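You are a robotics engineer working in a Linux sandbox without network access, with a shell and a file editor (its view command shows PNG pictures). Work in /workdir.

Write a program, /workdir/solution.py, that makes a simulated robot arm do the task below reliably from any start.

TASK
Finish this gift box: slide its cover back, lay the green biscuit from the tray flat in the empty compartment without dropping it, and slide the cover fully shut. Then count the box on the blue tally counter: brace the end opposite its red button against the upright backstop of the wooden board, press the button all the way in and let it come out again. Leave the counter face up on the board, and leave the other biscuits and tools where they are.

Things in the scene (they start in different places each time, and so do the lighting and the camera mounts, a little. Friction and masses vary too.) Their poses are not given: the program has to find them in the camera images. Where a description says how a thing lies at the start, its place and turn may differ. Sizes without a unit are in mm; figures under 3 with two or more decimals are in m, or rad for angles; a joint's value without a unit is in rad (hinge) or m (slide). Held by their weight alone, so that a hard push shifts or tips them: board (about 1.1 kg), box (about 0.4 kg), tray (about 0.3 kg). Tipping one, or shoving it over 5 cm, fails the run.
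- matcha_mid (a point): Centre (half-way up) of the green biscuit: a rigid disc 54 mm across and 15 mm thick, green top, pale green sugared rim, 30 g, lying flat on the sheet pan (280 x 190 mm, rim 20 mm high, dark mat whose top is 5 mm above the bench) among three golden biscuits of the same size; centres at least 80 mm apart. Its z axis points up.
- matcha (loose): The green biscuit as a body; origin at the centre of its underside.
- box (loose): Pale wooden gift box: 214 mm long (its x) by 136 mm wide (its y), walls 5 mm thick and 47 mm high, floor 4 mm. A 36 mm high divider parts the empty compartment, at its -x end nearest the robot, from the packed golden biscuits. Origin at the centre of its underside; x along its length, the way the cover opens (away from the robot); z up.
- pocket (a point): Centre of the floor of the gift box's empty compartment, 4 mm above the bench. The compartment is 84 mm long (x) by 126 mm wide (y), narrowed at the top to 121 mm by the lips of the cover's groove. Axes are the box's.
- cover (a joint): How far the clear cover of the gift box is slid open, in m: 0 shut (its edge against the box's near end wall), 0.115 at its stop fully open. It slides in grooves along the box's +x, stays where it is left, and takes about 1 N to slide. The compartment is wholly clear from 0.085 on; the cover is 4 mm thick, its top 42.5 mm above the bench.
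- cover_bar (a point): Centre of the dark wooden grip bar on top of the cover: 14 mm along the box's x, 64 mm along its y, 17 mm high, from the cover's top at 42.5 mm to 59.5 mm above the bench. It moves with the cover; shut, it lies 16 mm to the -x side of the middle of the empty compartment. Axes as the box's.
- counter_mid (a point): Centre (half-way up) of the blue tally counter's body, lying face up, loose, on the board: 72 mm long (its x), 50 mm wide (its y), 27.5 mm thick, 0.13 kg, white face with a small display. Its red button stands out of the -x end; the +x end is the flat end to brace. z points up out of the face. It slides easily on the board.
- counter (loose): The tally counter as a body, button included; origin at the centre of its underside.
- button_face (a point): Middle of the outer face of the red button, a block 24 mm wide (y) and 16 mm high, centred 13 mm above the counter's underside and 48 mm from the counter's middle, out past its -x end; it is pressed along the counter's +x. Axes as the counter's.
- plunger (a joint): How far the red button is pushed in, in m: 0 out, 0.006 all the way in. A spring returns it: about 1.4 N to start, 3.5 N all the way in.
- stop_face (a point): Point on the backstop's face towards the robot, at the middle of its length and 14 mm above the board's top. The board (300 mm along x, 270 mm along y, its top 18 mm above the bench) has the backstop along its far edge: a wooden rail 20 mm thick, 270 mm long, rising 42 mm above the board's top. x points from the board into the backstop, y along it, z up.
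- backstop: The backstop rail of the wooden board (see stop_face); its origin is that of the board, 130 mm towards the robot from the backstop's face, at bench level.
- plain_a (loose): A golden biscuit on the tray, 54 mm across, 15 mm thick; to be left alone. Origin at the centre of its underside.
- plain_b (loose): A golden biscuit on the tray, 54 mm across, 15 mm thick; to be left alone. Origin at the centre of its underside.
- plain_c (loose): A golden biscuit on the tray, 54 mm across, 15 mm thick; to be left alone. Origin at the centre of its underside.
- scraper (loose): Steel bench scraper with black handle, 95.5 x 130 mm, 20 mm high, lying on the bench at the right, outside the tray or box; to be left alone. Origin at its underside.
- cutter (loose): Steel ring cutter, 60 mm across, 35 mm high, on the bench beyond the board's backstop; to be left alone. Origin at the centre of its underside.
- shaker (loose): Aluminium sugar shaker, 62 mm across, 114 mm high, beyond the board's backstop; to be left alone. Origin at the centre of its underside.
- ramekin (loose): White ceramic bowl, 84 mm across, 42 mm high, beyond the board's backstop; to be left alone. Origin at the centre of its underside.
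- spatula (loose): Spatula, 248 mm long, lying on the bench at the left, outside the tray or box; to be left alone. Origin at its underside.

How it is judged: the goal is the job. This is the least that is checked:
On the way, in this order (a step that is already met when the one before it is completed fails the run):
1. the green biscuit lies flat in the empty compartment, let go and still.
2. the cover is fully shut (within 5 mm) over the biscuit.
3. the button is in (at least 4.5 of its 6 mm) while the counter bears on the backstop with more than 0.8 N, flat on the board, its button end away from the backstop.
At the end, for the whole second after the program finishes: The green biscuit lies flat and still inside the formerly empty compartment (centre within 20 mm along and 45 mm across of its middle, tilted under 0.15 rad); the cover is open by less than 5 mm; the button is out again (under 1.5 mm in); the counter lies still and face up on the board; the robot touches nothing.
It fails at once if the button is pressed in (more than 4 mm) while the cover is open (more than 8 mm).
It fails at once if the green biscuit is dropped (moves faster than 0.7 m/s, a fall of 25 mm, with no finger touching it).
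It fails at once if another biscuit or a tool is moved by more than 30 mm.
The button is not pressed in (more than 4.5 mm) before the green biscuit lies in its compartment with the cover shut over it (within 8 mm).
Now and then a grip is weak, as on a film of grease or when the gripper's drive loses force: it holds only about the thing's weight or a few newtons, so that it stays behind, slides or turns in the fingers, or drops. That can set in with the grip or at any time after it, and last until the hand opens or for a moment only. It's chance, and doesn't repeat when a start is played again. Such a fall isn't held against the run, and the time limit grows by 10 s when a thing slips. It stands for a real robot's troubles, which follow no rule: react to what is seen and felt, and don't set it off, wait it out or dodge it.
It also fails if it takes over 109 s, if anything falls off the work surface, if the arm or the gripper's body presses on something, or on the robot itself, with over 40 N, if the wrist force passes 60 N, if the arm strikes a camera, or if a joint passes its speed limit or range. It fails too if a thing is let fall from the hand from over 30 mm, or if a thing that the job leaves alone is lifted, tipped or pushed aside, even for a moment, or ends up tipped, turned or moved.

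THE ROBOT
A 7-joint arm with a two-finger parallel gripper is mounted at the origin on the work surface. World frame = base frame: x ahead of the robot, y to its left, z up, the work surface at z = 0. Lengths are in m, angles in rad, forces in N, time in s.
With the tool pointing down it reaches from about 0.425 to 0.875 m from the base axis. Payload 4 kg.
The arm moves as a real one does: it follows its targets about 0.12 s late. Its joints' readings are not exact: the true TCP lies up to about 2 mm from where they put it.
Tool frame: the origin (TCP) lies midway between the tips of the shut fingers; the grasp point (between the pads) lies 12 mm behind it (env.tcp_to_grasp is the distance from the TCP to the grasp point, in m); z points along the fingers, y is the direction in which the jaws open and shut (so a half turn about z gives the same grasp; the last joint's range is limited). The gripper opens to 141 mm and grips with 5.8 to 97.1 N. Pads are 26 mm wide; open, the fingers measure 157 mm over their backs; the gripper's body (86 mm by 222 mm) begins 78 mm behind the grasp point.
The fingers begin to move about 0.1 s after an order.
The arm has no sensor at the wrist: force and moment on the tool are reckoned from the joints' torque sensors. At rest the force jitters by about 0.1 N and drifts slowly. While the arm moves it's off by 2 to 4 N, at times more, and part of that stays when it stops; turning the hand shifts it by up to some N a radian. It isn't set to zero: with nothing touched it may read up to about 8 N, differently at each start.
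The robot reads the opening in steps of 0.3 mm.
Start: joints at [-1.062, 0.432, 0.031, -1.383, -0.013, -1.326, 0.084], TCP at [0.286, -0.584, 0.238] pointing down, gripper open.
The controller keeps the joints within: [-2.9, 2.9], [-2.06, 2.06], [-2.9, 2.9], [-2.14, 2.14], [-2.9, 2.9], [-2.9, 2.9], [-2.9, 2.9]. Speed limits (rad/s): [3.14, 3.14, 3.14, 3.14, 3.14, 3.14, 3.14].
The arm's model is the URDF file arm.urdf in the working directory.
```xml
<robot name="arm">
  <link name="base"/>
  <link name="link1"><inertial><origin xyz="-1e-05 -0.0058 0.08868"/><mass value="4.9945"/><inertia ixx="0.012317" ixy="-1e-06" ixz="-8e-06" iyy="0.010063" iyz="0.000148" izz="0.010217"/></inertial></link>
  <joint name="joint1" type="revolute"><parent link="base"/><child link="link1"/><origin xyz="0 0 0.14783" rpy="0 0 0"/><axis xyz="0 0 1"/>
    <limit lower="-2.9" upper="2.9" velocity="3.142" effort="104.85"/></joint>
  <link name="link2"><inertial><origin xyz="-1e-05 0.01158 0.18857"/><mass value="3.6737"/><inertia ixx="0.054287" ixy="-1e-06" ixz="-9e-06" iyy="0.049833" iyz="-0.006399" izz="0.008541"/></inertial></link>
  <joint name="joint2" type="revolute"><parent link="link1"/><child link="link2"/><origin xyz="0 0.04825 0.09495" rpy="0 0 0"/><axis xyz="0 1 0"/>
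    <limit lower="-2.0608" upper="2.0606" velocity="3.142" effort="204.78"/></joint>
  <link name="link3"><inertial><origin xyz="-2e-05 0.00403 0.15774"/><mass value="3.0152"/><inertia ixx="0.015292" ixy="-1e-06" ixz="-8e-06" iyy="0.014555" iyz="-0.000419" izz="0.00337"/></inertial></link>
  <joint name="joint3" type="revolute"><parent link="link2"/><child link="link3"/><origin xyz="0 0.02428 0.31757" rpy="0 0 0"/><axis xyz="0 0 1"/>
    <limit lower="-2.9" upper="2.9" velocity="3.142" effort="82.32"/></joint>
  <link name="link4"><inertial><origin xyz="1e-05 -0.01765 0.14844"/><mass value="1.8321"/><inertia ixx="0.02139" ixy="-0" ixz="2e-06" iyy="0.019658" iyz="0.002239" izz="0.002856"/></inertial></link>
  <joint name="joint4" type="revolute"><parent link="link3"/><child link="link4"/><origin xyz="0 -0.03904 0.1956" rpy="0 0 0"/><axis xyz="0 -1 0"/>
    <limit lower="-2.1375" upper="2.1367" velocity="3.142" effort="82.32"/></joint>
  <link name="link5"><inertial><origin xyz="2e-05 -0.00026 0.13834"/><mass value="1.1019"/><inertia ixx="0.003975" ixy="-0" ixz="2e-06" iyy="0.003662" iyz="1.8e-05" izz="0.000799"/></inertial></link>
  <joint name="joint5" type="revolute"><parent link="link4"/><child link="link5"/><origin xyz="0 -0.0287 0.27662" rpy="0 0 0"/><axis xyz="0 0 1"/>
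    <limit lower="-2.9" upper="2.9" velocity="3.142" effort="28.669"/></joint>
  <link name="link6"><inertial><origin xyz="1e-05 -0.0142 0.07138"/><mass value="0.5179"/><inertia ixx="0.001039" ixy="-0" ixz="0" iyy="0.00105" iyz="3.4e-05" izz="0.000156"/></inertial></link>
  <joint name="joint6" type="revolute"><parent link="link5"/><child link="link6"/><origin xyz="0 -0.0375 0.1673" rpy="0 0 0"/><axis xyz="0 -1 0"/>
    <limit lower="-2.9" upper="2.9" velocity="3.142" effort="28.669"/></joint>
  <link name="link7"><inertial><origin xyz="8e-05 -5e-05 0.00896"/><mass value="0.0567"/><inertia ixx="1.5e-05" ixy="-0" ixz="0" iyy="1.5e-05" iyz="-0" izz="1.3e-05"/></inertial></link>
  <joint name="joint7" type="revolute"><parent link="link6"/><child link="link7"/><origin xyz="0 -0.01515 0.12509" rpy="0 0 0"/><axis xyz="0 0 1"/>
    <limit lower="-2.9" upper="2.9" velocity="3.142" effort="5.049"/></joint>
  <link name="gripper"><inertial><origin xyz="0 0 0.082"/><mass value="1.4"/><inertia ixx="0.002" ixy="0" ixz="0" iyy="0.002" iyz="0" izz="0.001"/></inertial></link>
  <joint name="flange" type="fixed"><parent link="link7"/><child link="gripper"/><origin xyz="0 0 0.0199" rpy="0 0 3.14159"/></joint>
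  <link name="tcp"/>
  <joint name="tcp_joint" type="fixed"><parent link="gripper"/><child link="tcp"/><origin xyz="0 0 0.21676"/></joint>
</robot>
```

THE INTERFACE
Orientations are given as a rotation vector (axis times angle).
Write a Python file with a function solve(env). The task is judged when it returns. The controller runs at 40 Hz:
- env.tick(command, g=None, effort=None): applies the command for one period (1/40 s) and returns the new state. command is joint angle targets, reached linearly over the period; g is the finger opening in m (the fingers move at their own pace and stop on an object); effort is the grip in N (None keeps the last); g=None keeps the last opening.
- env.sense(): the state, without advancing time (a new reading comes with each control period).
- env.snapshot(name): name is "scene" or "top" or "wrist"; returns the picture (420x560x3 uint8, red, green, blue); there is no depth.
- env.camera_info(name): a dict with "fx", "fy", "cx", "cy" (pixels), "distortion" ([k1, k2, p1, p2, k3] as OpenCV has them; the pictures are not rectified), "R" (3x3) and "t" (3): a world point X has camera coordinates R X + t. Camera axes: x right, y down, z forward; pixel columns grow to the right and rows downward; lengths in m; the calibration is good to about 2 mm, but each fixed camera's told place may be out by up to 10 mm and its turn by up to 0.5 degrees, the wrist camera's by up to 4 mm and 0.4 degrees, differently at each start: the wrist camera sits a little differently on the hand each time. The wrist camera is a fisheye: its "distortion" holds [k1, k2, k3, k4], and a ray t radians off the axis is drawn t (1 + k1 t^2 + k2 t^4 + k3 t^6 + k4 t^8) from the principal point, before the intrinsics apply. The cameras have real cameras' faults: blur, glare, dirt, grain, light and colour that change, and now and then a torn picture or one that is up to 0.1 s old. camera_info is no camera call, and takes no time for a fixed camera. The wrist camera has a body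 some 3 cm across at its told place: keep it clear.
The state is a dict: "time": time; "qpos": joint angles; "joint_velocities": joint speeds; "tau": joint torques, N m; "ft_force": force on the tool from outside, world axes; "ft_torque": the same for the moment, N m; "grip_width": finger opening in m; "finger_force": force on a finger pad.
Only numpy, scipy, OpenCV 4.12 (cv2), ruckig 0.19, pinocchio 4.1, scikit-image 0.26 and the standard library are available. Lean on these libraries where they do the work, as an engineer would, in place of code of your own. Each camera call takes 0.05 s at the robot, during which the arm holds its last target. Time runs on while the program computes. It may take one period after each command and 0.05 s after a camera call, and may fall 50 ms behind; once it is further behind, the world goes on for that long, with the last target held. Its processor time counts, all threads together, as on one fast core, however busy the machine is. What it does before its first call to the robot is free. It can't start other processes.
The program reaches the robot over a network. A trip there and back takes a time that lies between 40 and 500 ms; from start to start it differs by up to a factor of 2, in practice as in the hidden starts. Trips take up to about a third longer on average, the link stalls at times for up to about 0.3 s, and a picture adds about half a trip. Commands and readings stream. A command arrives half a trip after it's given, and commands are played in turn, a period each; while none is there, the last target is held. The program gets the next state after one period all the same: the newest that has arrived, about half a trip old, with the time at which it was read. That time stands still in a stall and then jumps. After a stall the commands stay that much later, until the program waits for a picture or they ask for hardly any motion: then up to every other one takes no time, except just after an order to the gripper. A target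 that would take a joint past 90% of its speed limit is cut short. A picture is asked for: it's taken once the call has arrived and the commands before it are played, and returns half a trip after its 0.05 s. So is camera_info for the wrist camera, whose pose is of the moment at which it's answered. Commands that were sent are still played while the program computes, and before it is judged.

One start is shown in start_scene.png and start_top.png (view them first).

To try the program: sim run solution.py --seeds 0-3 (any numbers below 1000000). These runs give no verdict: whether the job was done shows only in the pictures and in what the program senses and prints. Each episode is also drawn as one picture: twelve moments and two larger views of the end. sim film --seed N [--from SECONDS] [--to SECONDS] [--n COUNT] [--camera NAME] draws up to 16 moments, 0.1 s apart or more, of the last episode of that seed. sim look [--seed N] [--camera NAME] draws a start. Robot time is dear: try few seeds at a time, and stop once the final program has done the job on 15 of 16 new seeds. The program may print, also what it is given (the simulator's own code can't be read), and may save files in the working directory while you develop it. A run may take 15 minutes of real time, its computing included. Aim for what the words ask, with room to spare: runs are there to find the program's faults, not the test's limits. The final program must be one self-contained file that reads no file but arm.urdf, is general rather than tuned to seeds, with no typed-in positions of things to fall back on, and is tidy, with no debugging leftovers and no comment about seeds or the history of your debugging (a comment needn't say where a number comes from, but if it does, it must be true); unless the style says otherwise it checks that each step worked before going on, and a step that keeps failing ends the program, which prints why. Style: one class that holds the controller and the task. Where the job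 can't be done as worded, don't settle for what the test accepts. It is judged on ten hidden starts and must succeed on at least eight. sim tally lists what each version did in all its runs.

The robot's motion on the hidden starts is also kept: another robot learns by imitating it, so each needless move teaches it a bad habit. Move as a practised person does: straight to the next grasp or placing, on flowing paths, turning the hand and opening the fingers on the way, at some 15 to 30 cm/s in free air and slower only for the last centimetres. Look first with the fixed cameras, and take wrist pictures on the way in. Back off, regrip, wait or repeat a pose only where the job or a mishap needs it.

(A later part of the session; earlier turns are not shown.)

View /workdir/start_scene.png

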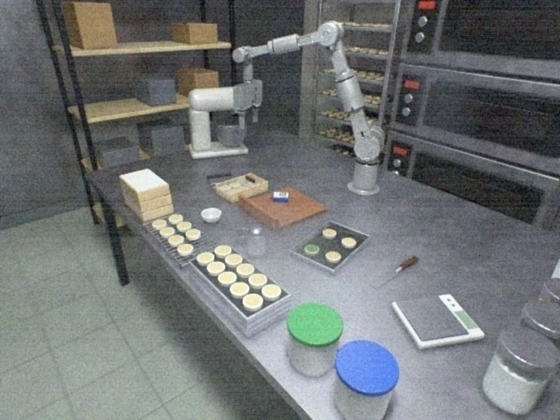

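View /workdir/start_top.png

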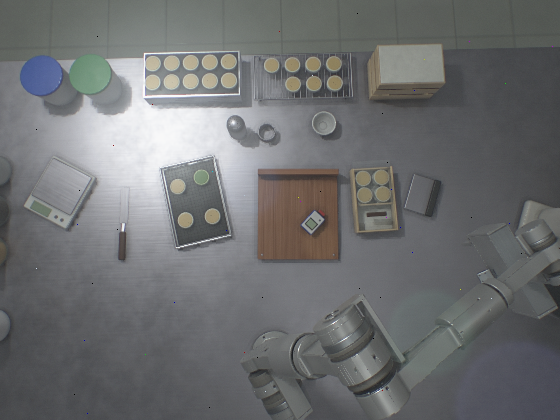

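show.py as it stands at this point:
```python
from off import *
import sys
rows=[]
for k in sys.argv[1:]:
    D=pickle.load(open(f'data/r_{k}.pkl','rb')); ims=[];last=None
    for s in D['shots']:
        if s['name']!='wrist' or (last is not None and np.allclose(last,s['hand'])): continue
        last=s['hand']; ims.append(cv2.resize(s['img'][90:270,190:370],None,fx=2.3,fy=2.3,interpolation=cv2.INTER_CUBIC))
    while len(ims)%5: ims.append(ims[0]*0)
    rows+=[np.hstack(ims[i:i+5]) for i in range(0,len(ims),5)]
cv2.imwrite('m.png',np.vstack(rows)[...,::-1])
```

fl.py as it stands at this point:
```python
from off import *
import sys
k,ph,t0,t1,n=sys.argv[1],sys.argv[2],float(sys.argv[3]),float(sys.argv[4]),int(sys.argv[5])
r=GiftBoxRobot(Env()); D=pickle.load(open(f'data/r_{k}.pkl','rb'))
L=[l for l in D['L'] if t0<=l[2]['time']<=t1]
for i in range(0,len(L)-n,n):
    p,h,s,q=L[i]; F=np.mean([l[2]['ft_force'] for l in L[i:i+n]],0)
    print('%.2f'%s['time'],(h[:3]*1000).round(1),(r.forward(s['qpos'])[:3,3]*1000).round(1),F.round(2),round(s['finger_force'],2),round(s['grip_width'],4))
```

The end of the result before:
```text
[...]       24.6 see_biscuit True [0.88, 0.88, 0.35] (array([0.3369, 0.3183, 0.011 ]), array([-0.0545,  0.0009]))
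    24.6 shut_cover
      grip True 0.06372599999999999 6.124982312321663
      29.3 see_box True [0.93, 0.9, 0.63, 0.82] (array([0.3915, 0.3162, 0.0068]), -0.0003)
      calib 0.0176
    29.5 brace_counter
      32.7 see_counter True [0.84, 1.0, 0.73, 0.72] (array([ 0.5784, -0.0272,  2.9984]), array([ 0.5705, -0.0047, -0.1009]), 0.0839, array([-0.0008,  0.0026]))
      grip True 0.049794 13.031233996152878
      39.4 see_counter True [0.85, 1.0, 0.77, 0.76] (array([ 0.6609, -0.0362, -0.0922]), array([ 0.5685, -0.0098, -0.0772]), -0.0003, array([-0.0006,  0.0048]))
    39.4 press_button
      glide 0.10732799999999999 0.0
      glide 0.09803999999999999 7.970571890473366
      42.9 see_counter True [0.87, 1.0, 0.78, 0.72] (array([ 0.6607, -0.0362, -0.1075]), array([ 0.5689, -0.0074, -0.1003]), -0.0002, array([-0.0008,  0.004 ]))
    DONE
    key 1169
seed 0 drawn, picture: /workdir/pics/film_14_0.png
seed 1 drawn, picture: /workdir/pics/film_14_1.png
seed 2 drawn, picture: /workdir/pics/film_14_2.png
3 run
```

```bash
cd /workdir; python show.py 0976 6800 1169; python fl.py 6800 x 31.5 33.5 2; echo; python fl.py 1169 x 13.5 16 3; echo; python fl.py 1169 x 33.8 39 4; sim tally
```

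View /workdir/m.png

```text
31.51 [676.5 133.7  31.7] [676.5 133.7  42.5] [-1.   -3.88 -1.17] 0.0 0.1202
31.56 [676.5 133.7  31.2] [676.4 133.6  39.3] [-1.54 -3.27 -0.02] 0.0 0.1202
31.62 [676.5 133.7  31. ] [676.4 133.6  36. ] [-1.18 -2.71 -0.55] 0.0 0.1202
31.68 [676.5 133.7  31. ] [676.5 133.5  34.3] [-0.93 -2.65 -1.59] 0.0 0.1202
31.72 [676.5 133.7  31. ] [676.5 133.5  33.1] [-1.32 -3.16 -1.3 ] 0.0 0.1202
31.77 [676.7 133.7  31. ] [676.5 133.5  32.1] [-1.69 -2.91 -1.58] 0.0 0.1202
31.82 [677.  133.8  31. ] [676.5 133.5  31.6] [-1.71 -3.14 -0.53] 0.0 0.1202
31.87 [677.4 133.8  31. ] [676.6 133.5  31.3] [-1.94 -2.96 -0.6 ] 0.0 0.1202
31.93 [677.8 133.8  31. ] [676.6 133.6  31.2] [-1.55 -2.68 -0.85] 0.0 0.1202
31.98 [678.3 133.9  31. ] [676.6 133.6  31.1] [-1.48 -2.49 -0.36] 0.0 0.1197
32.02 [678.8 133.9  31. ] [676.5 133.5  30.9] [-0.92 -2.81 -0.34] 0.0 0.1187
32.08 [679.2 133.9  31. ] [676.4 133.5  30.5] [-1.61 -3.14 -0.55] 0.0 0.1166
32.12 [679.6 133.9  31. ] [676.4 133.3  30.2] [-1.45 -3.28 -1.07] 0.0 0.1146
32.17 [679.9 134.   31. ] [676.4 133.2  29.9] [-1.84 -3.49 -1.13] 0.0 0.1115
32.23 [680.1 134.   31. ] [676.7 133.2  29.9] [-1.31 -3.84 -0.63] 0.0 0.1084
32.27 [680.1 134.   31. ] [677.7 133.3  30.1] [-0.92 -4.06 -0.86] 2.07 0.105
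32.33 [680.1 134.   31. ] [679.3 133.4  30.1] [-0.66 -2.74 -2.27] 2.68 0.1019
32.37 [680.1 134.   31. ] [680.4 133.5  30.2] [ 1.72 -2.11 -3.02] 3.78 0.0996
32.42 [680.1 134.   31. ] [680.5 133.5  30.3] [-0.13 -2.15 -2.71] 8.02 0.0978
32.48 [680.1 134.   31. ] [680.4 133.5  30.3] [-0.35 -2.28 -3.03] 8.0 0.0978
32.52 [680.1 134.   31. ] [680.4 133.5  30.4] [-0.4  -2.3  -3.63] 8.0 0.0978
32.57 [680.1 134.   31. ] [680.4 133.5  30.4] [-0.43 -2.53 -4.18] 8.0 0.0978
32.62 [679.6 133.9  31. ] [680.3 133.5  30.4] [-0.4  -2.73 -4.26] 8.0 0.0978
32.67 [678.8 133.9  31. ] [680.1 133.6  30.4] [-0.35 -2.8  -4.26] 8.0 0.0978
32.72 [677.8 133.8  31. ] [680.1 133.6  30.4] [-0.47 -2.94 -4.13] 8.0 0.0978
32.77 [677.  133.8  31. ] [680.1 133.6  30.4] [-0.71 -2.73 -4.52] 7.99 0.0978
32.82 [676.5 133.7  31. ] [679.9 133.6  30.5] [-1.08 -3.05 -3.56] 3.77 0.098
32.88 [676.5 133.7  31. ] [678.9 133.6  30.6] [-1.2  -4.32 -1.22] 2.03 0.1001
32.92 [676.5 133.7  31.3] [677.9 133.4  30.5] [-1.1  -3.78 -0.86] 0.79 0.1037
32.96 [676.5 133.7  32.5] [677.5 133.3  30. ] [-0.78 -3.43 -0.49] 0.0 0.1071
33.02 [676.5 133.7  35.3] [677.3 132.9  29.5] [-1.21 -3.88 -0.43] 0.0 0.1138
33.08 [676.5 133.7  39.8] [677.  132.9  29.5] [-1.61 -3.71 -0.81] 0.0 0.1176
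33.12 [676.5 133.7  45.9] [676.8 132.9  29.7] [-1.27 -4.04 -1.6 ] 0.0 0.1192
33.17 [676.5 133.7  52.9] [676.6 133.   30.5] [-1.18 -3.32 -0.69] 0.0 0.12
33.23 [676.5 133.7  60.1] [676.9 133.   32.2] [-0.7  -2.82 -1.66] 0.0 0.1202
33.26 [676.5 133.7  67.1] [677.2 132.9  33.9] [-0.25 -3.26 -1.56] 0.0 0.1202
33.32 [676.5 133.7  73.2] [676.8 132.5  38.3] [-0.63 -3.83 -2.83] 0.0 0.1202
33.37 [676.5 133.7  77.7] [675.2 132.3  43.7] [-0.12 -4.76 -2.26] 0.0 0.1202
33.42 [676.5 133.7  80.5] [673.9 132.4  51.7] [-2.24 -2.5  -2.2 ] 0.0 0.1202

13.53 [ 391.7 -362.5   36.2] [ 396.9 -360.2   72.7] [ 0.13  0.55 -3.46] 0.0 0.072
13.60 [ 391.6 -362.6   28.6] [ 396.2 -359.3   62.3] [ 1.34  1.41 -3.82] 0.0 0.072
13.66 [ 391.6 -362.6   21.8] [ 394.7 -360.    54.1] [-0.14  0.62 -4.36] 0.0 0.072
13.75 [ 391.6 -362.6   16.3] [ 392.9 -361.3   42.1] [ 0.68  0.25 -4.25] 0.0 0.072
13.80 [ 391.6 -362.6   12.3] [ 392.1 -362.1   36.4] [ 0.2   0.14 -4.02] 0.0 0.072
13.90 [ 391.6 -362.6    9.8] [ 390.7 -363.5   26.3] [-0.05  0.44 -4.04] 0.0 0.072
13.97 [ 391.6 -362.6    8.7] [ 389.8 -364.5   20. ] [-1.54 -0.29 -4.27] 0.0 0.072
14.05 [ 391.6 -362.6    8.5] [ 390.8 -364.    15.1] [-0.06  0.46 -4.  ] 0.0 0.072
14.12 [ 391.6 -362.6    8.5] [ 391.2 -363.4   12. ] [ 0.69  0.29 -3.95] 0.0 0.072
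14.19 [ 391.6 -362.6    8.5] [ 391.5 -363.     9.8] [ 0.4   0.21 -3.88] 0.0 0.072
14.28 [ 391.6 -362.6    8.5] [ 391.6 -362.9    8.8] [-0.05  0.62 -4.18] 0.0 0.072
14.32 [ 391.6 -362.6    8.5] [ 391.6 -362.9    8.6] [-0.1   0.73 -3.79] 0.0 0.072
14.43 [ 391.6 -362.6    8.5] [ 391.8 -362.7    8.5] [-0.04  0.69 -3.91] 0.0 0.0653
14.49 [ 391.6 -362.6    8.5] [ 391.8 -362.6    8.5] [-0.    0.52 -3.78] 0.0 0.0565
14.56 [ 391.6 -362.6    8.5] [ 391.9 -362.6    8.5] [-0.07  0.74 -3.43] 14.0 0.0537
14.64 [ 391.6 -362.6    9.2] [ 391.9 -362.5    8.5] [ 0.18  0.72 -3.22] 14.0 0.0537
14.72 [ 391.6 -362.6   11.5] [ 392.  -362.5    8.5] [ 0.27  0.62 -3.73] 7.81 0.0537
14.79 [ 391.6 -362.6   16.5] [ 392.  -362.4    8.5] [-0.13  0.67 -4.04] 1.03 0.0539
14.87 [ 391.6 -362.6   24.6] [ 392.  -362.4    8.5] [-0.13  0.74 -4.  ] 0.77 0.0539
14.95 [ 391.6 -362.6   34.6] [ 392.  -362.3    8.5] [ 0.04  0.87 -4.58] 0.76 0.0539
15.03 [ 391.6 -362.6   45.4] [ 390.6 -361.5    9.8] [-0.64  0.76 -5.39] 0.76 0.0539
15.10 [ 391.6 -362.6   56.3] [ 389.1 -360.7   14.8] [-1.16 -0.09 -5.41] 0.75 0.0539
15.17 [ 391.5 -361.2   66.4] [ 388.5 -360.4   22.3] [-0.61  0.17 -5.54] 0.0 0.0472
15.25 [ 391.1 -356.9   72.2] [ 389.1 -361.3   34.1] [-0.32  0.37 -5.76] 0.0 0.0235
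15.32 [ 390.8 -353.3   74.3] [ 390.2 -362.1   44.2] [ 0.16  0.53 -4.19] 0.0 0.007
15.39 [ 390.8 -352.8   74.5] [ 391.4 -362.7   55.5] [-0.34 -0.58 -3.31] 0.0 0.0015
15.47 [ 390.8 -352.8   74.5] [ 391.4 -360.8   66.1] [-1.09  0.53 -3.35] 0.0 0.0005
15.55 [ 390.8 -352.8   74.5] [ 392.1 -357.    72.5] [-1.1   0.27 -3.09] 0.0 0.0005
15.62 [ 390.8 -352.8   75.3] [ 393.2 -354.    75. ] [-0.4  -0.31 -4.36] 0.0 0.0005
15.69 [ 390.8 -352.8   78.8] [ 394.8 -350.7   75.4] [ 0.35 -0.07 -4.78] 0.0 0.0044
15.77 [ 390.8 -352.8   86.1] [ 392.9 -351.2   75.2] [-1.06  1.6  -4.52] 0.0 0.0137
15.85 [ 390.8 -352.8   96.2] [ 391.  -352.6   75.2] [-0.28  1.7  -4.13] 0.0 0.025
15.92 [ 390.8 -352.8  106.9] [ 389.9 -354.1   76.4] [-0.66  0.26 -4.55] 0.0 0.0346

33.82 [578.4 -27.2  31. ] [578.6 -30.6  35.6] [-2.51 -1.57 -4.47] 0.0 0.072
33.92 [578.4 -27.2  31. ] [578.9 -29.4  32.4] [-1.83 -2.42 -4.73] 0.0 0.072
34.02 [578.4 -27.2  31. ] [578.7 -28.7  31.4] [-0.93 -2.11 -4.39] 0.0 0.072
34.12 [578.4 -27.2  31. ] [578.7 -28.2  31.2] [-1.2  -2.2  -4.64] 0.0 0.0689
34.22 [578.4 -27.2  31. ] [578.7 -27.8  31.1] [-1.32 -2.64 -4.38] 0.0 0.0565
34.32 [578.4 -27.2  31. ] [578.7 -27.7  31.1] [-1.05 -2.43 -4.21] 20.0 0.0498
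34.42 [578.4 -27.2  31.7] [578.7 -27.7  31.1] [-1.03 -2.38 -4.23] 20.0 0.0498
34.47 [578.8 -27.3  33.8] [578.7 -27.7  31.1] [-0.97 -2.44 -4.27] 20.0 0.0498
34.62 [580.5 -27.4  35.6] [578.7 -27.7  31.1] [-1.14 -2.28 -4.28] 20.0 0.0498
34.72 [583.6 -27.8  36. ] [578.7 -27.7  31.1] [-0.96 -2.08 -1.51] 20.0 0.0498
34.81 [587.1 -28.1  36. ] [578.6 -27.7  31.1] [-1.14 -3.06 -3.8 ] 20.01 0.0498
34.92 [590.5 -28.5  36. ] [578.3 -25.3  31.5] [-2.96 -2.17 -5.47] 19.99 0.0498
35.00 [594.  -28.8  36. ] [579.9 -21.6  31.9] [-2.23 -1.03 -6.21] 19.98 0.0498
35.12 [597.5 -29.2  36. ] [582.  -22.1  32.3] [-2.44 -1.51 -6.05] 19.98 0.0498
35.22 [600.9 -29.5  36. ] [585.9 -23.6  32.6] [-1.55 -1.63 -5.86] 19.98 0.0498
35.32 [604.4 -29.9  36. ] [589.6 -25.8  32.9] [-2.34 -1.87 -6.52] 19.98 0.0498
35.42 [607.9 -30.2  36. ] [593.7 -28.2  33. ] [-1.59 -1.   -5.29] 19.98 0.0498
35.52 [611.3 -30.6  36. ] [595.1 -28.4  31.9] [-1.86 -2.71 -4.31] 19.98 0.0498
35.60 [614.8 -30.9  36. ] [597.8 -29.6  32. ] [-0.65 -2.28 -4.56] 19.98 0.0498
35.72 [618.3 -31.3  36. ] [602.5 -29.6  32.2] [-1.37 -1.16 -5.77] 19.98 0.0498
35.82 [621.7 -31.6  36. ] [606.8 -29.2  33.7] [-0.98 -1.43 -6.59] 19.98 0.0498
35.92 [625.2 -32.   36. ] [610.8 -29.5  34.7] [-1.28 -1.28 -6.25] 19.98 0.0498
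36.01 [628.7 -32.3  36. ] [613.9 -29.7  34.9] [-1.43 -0.74 -6.06] 19.98 0.0498
36.11 [632.1 -32.7  36. ] [617.3 -30.2  34.9] [-1.29 -0.56 -6.12] 19.98 0.0498
36.22 [635.6 -33.   36. ] [621.  -30.9  35. ] [-0.67 -0.71 -5.99] 19.98 0.0498
36.30 [639.3 -33.4  36. ] [623.9 -31.5  35. ] [-1.31 -0.83 -6.26] 19.98 0.0498
36.41 [643.7 -33.8  36. ] [627.6 -31.9  35. ] [-1.47 -0.64 -5.52] 19.98 0.0498
36.52 [648.5 -34.3  36. ] [631.4 -32.3  35. ] [-0.47 -0.71 -5.98] 19.98 0.0498
36.62 [653.1 -34.8  35.8] [635.  -32.7  35. ] [-1.19 -0.13 -5.04] 19.98 0.0498
36.72 [656.4 -35.1  34.7] [639. -33.  35.] [-0.16  0.18 -6.3 ] 19.99 0.0498
36.81 [658.4 -35.3  32.8] [643.2 -33.5  35. ] [-0.95 -0.08 -6.  ] 19.99 0.0498
36.92 [659.5 -35.4  31.4] [649.  -33.8  35.1] [-0.4  -0.25 -5.46] 19.99 0.0498
37.01 [659.8 -35.5  31. ] [653.5 -34.3  34.8] [-0.68  0.25 -5.41] 19.99 0.0498
37.12 [659.8 -35.5  31. ] [654.5 -34.2  33.1] [-4.03  1.03 -2.79] 19.99 0.0498
37.22 [659.8 -35.5  31. ] [655.8 -34.4  31.9] [-4.51  2.1   1.24] 19.99 0.0498
37.32 [659.8 -35.5  31. ] [657.4 -34.5  31.8] [-5.52  1.68  3.36] 19.99 0.0498
37.41 [659.8 -35.5  31.8] [657.8 -34.5  31.8] [-2.86  1.24 -0.31] 19.99 0.0498
37.50 [659.8 -35.5  37.5] [660.1 -34.7  31.2] [-1.08 -0.09 -3.08] 0.0 0.0547
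37.59 [659.8 -35.5  49.7] [661.4 -35.1  31.2] [-1.36 -0.27 -2.71] 0.0 0.0663
37.59 [659.9 -35.5  63.1] [661.4 -35.1  31.2] [-1.36 -0.27 -2.71] 0.0 0.0663
37.82 [660.2 -35.5  71.1] [659.5 -34.9  34.4] [ 0.08 -0.86 -3.49] 0.0 0.072
37.92 [660.9 -35.6  73.7] [659.6 -34.9  37.1] [-0.65  0.12 -5.62] 0.0 0.072
38.02 [661.5 -35.6  74.9] [659.3 -35.3  42.5] [ 0.53 -0.25 -6.37] 0.0 0.072
38.12 [662.2 -35.7  76. ] [659.8 -35.4  55.6] [-0.33  0.03 -5.22] 0.0 0.072
38.22 [662.9 -35.8  77.1] [661.  -35.3  66.9] [-0.2  -0.26 -3.83] 0.0 0.0722
38.32 [663.6 -35.9  78.3] [661.5 -35.   72.4] [-0.52  0.28 -4.56] 0.0 0.0818
38.41 [664.3 -35.9  79.4] [661.8 -35.   74.2] [-0.45 -0.16 -4.81] 0.0 0.0944
38.52 [664.9 -36.   80.6] [662.4 -35.1  75.5] [-0.74  0.88 -4.96] 0.0 0.1096
38.61 [665.5 -36.   81.5] [662.9 -35.2  76.6] [-0.39  0.52 -5.61] 0.0 0.1189
38.69 [665.8 -36.1  81.9] [663.5 -35.2  77.5] [-1.26  1.11 -4.69] 0.0 0.1207
38.79 [665.8 -36.1  82. ] [664.2 -35.3  78.6] [-1.63  0.7  -4.93] 0.0 0.121
38.92 [665.8 -36.1  82. ] [665.  -35.4  80.1] [-1.34  0.81 -5.3 ] 0.0 0.121
version 1, probe0.py: 2 runs, on seeds 0-1; peak wrist force 0 N, highest fall 0 mm, largest shift of a thing to be left alone 0 mm
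version 2, probe1.py: 4 runs, on seeds 0-3; peak wrist force 5 N, highest fall 0 mm, largest shift of a thing to be left alone 0 mm
version 3, dev.py: 3 runs, on seeds 0-2; peak wrist force 6 N, highest fall 0 mm, largest shift of a thing to be left alone 0 mm
version 4, dev.py: 2 runs, on seeds 0-1; peak wrist force 12 N, highest fall 0 mm, largest shift of a thing to be left alone 0 mm
version 5, dev.py: 3 runs, on seeds 0-2; peak wrist force 13 N, highest fall 0 mm, largest shift of a thing to be left alone 0 mm
The program as it stands hasn't run.
```

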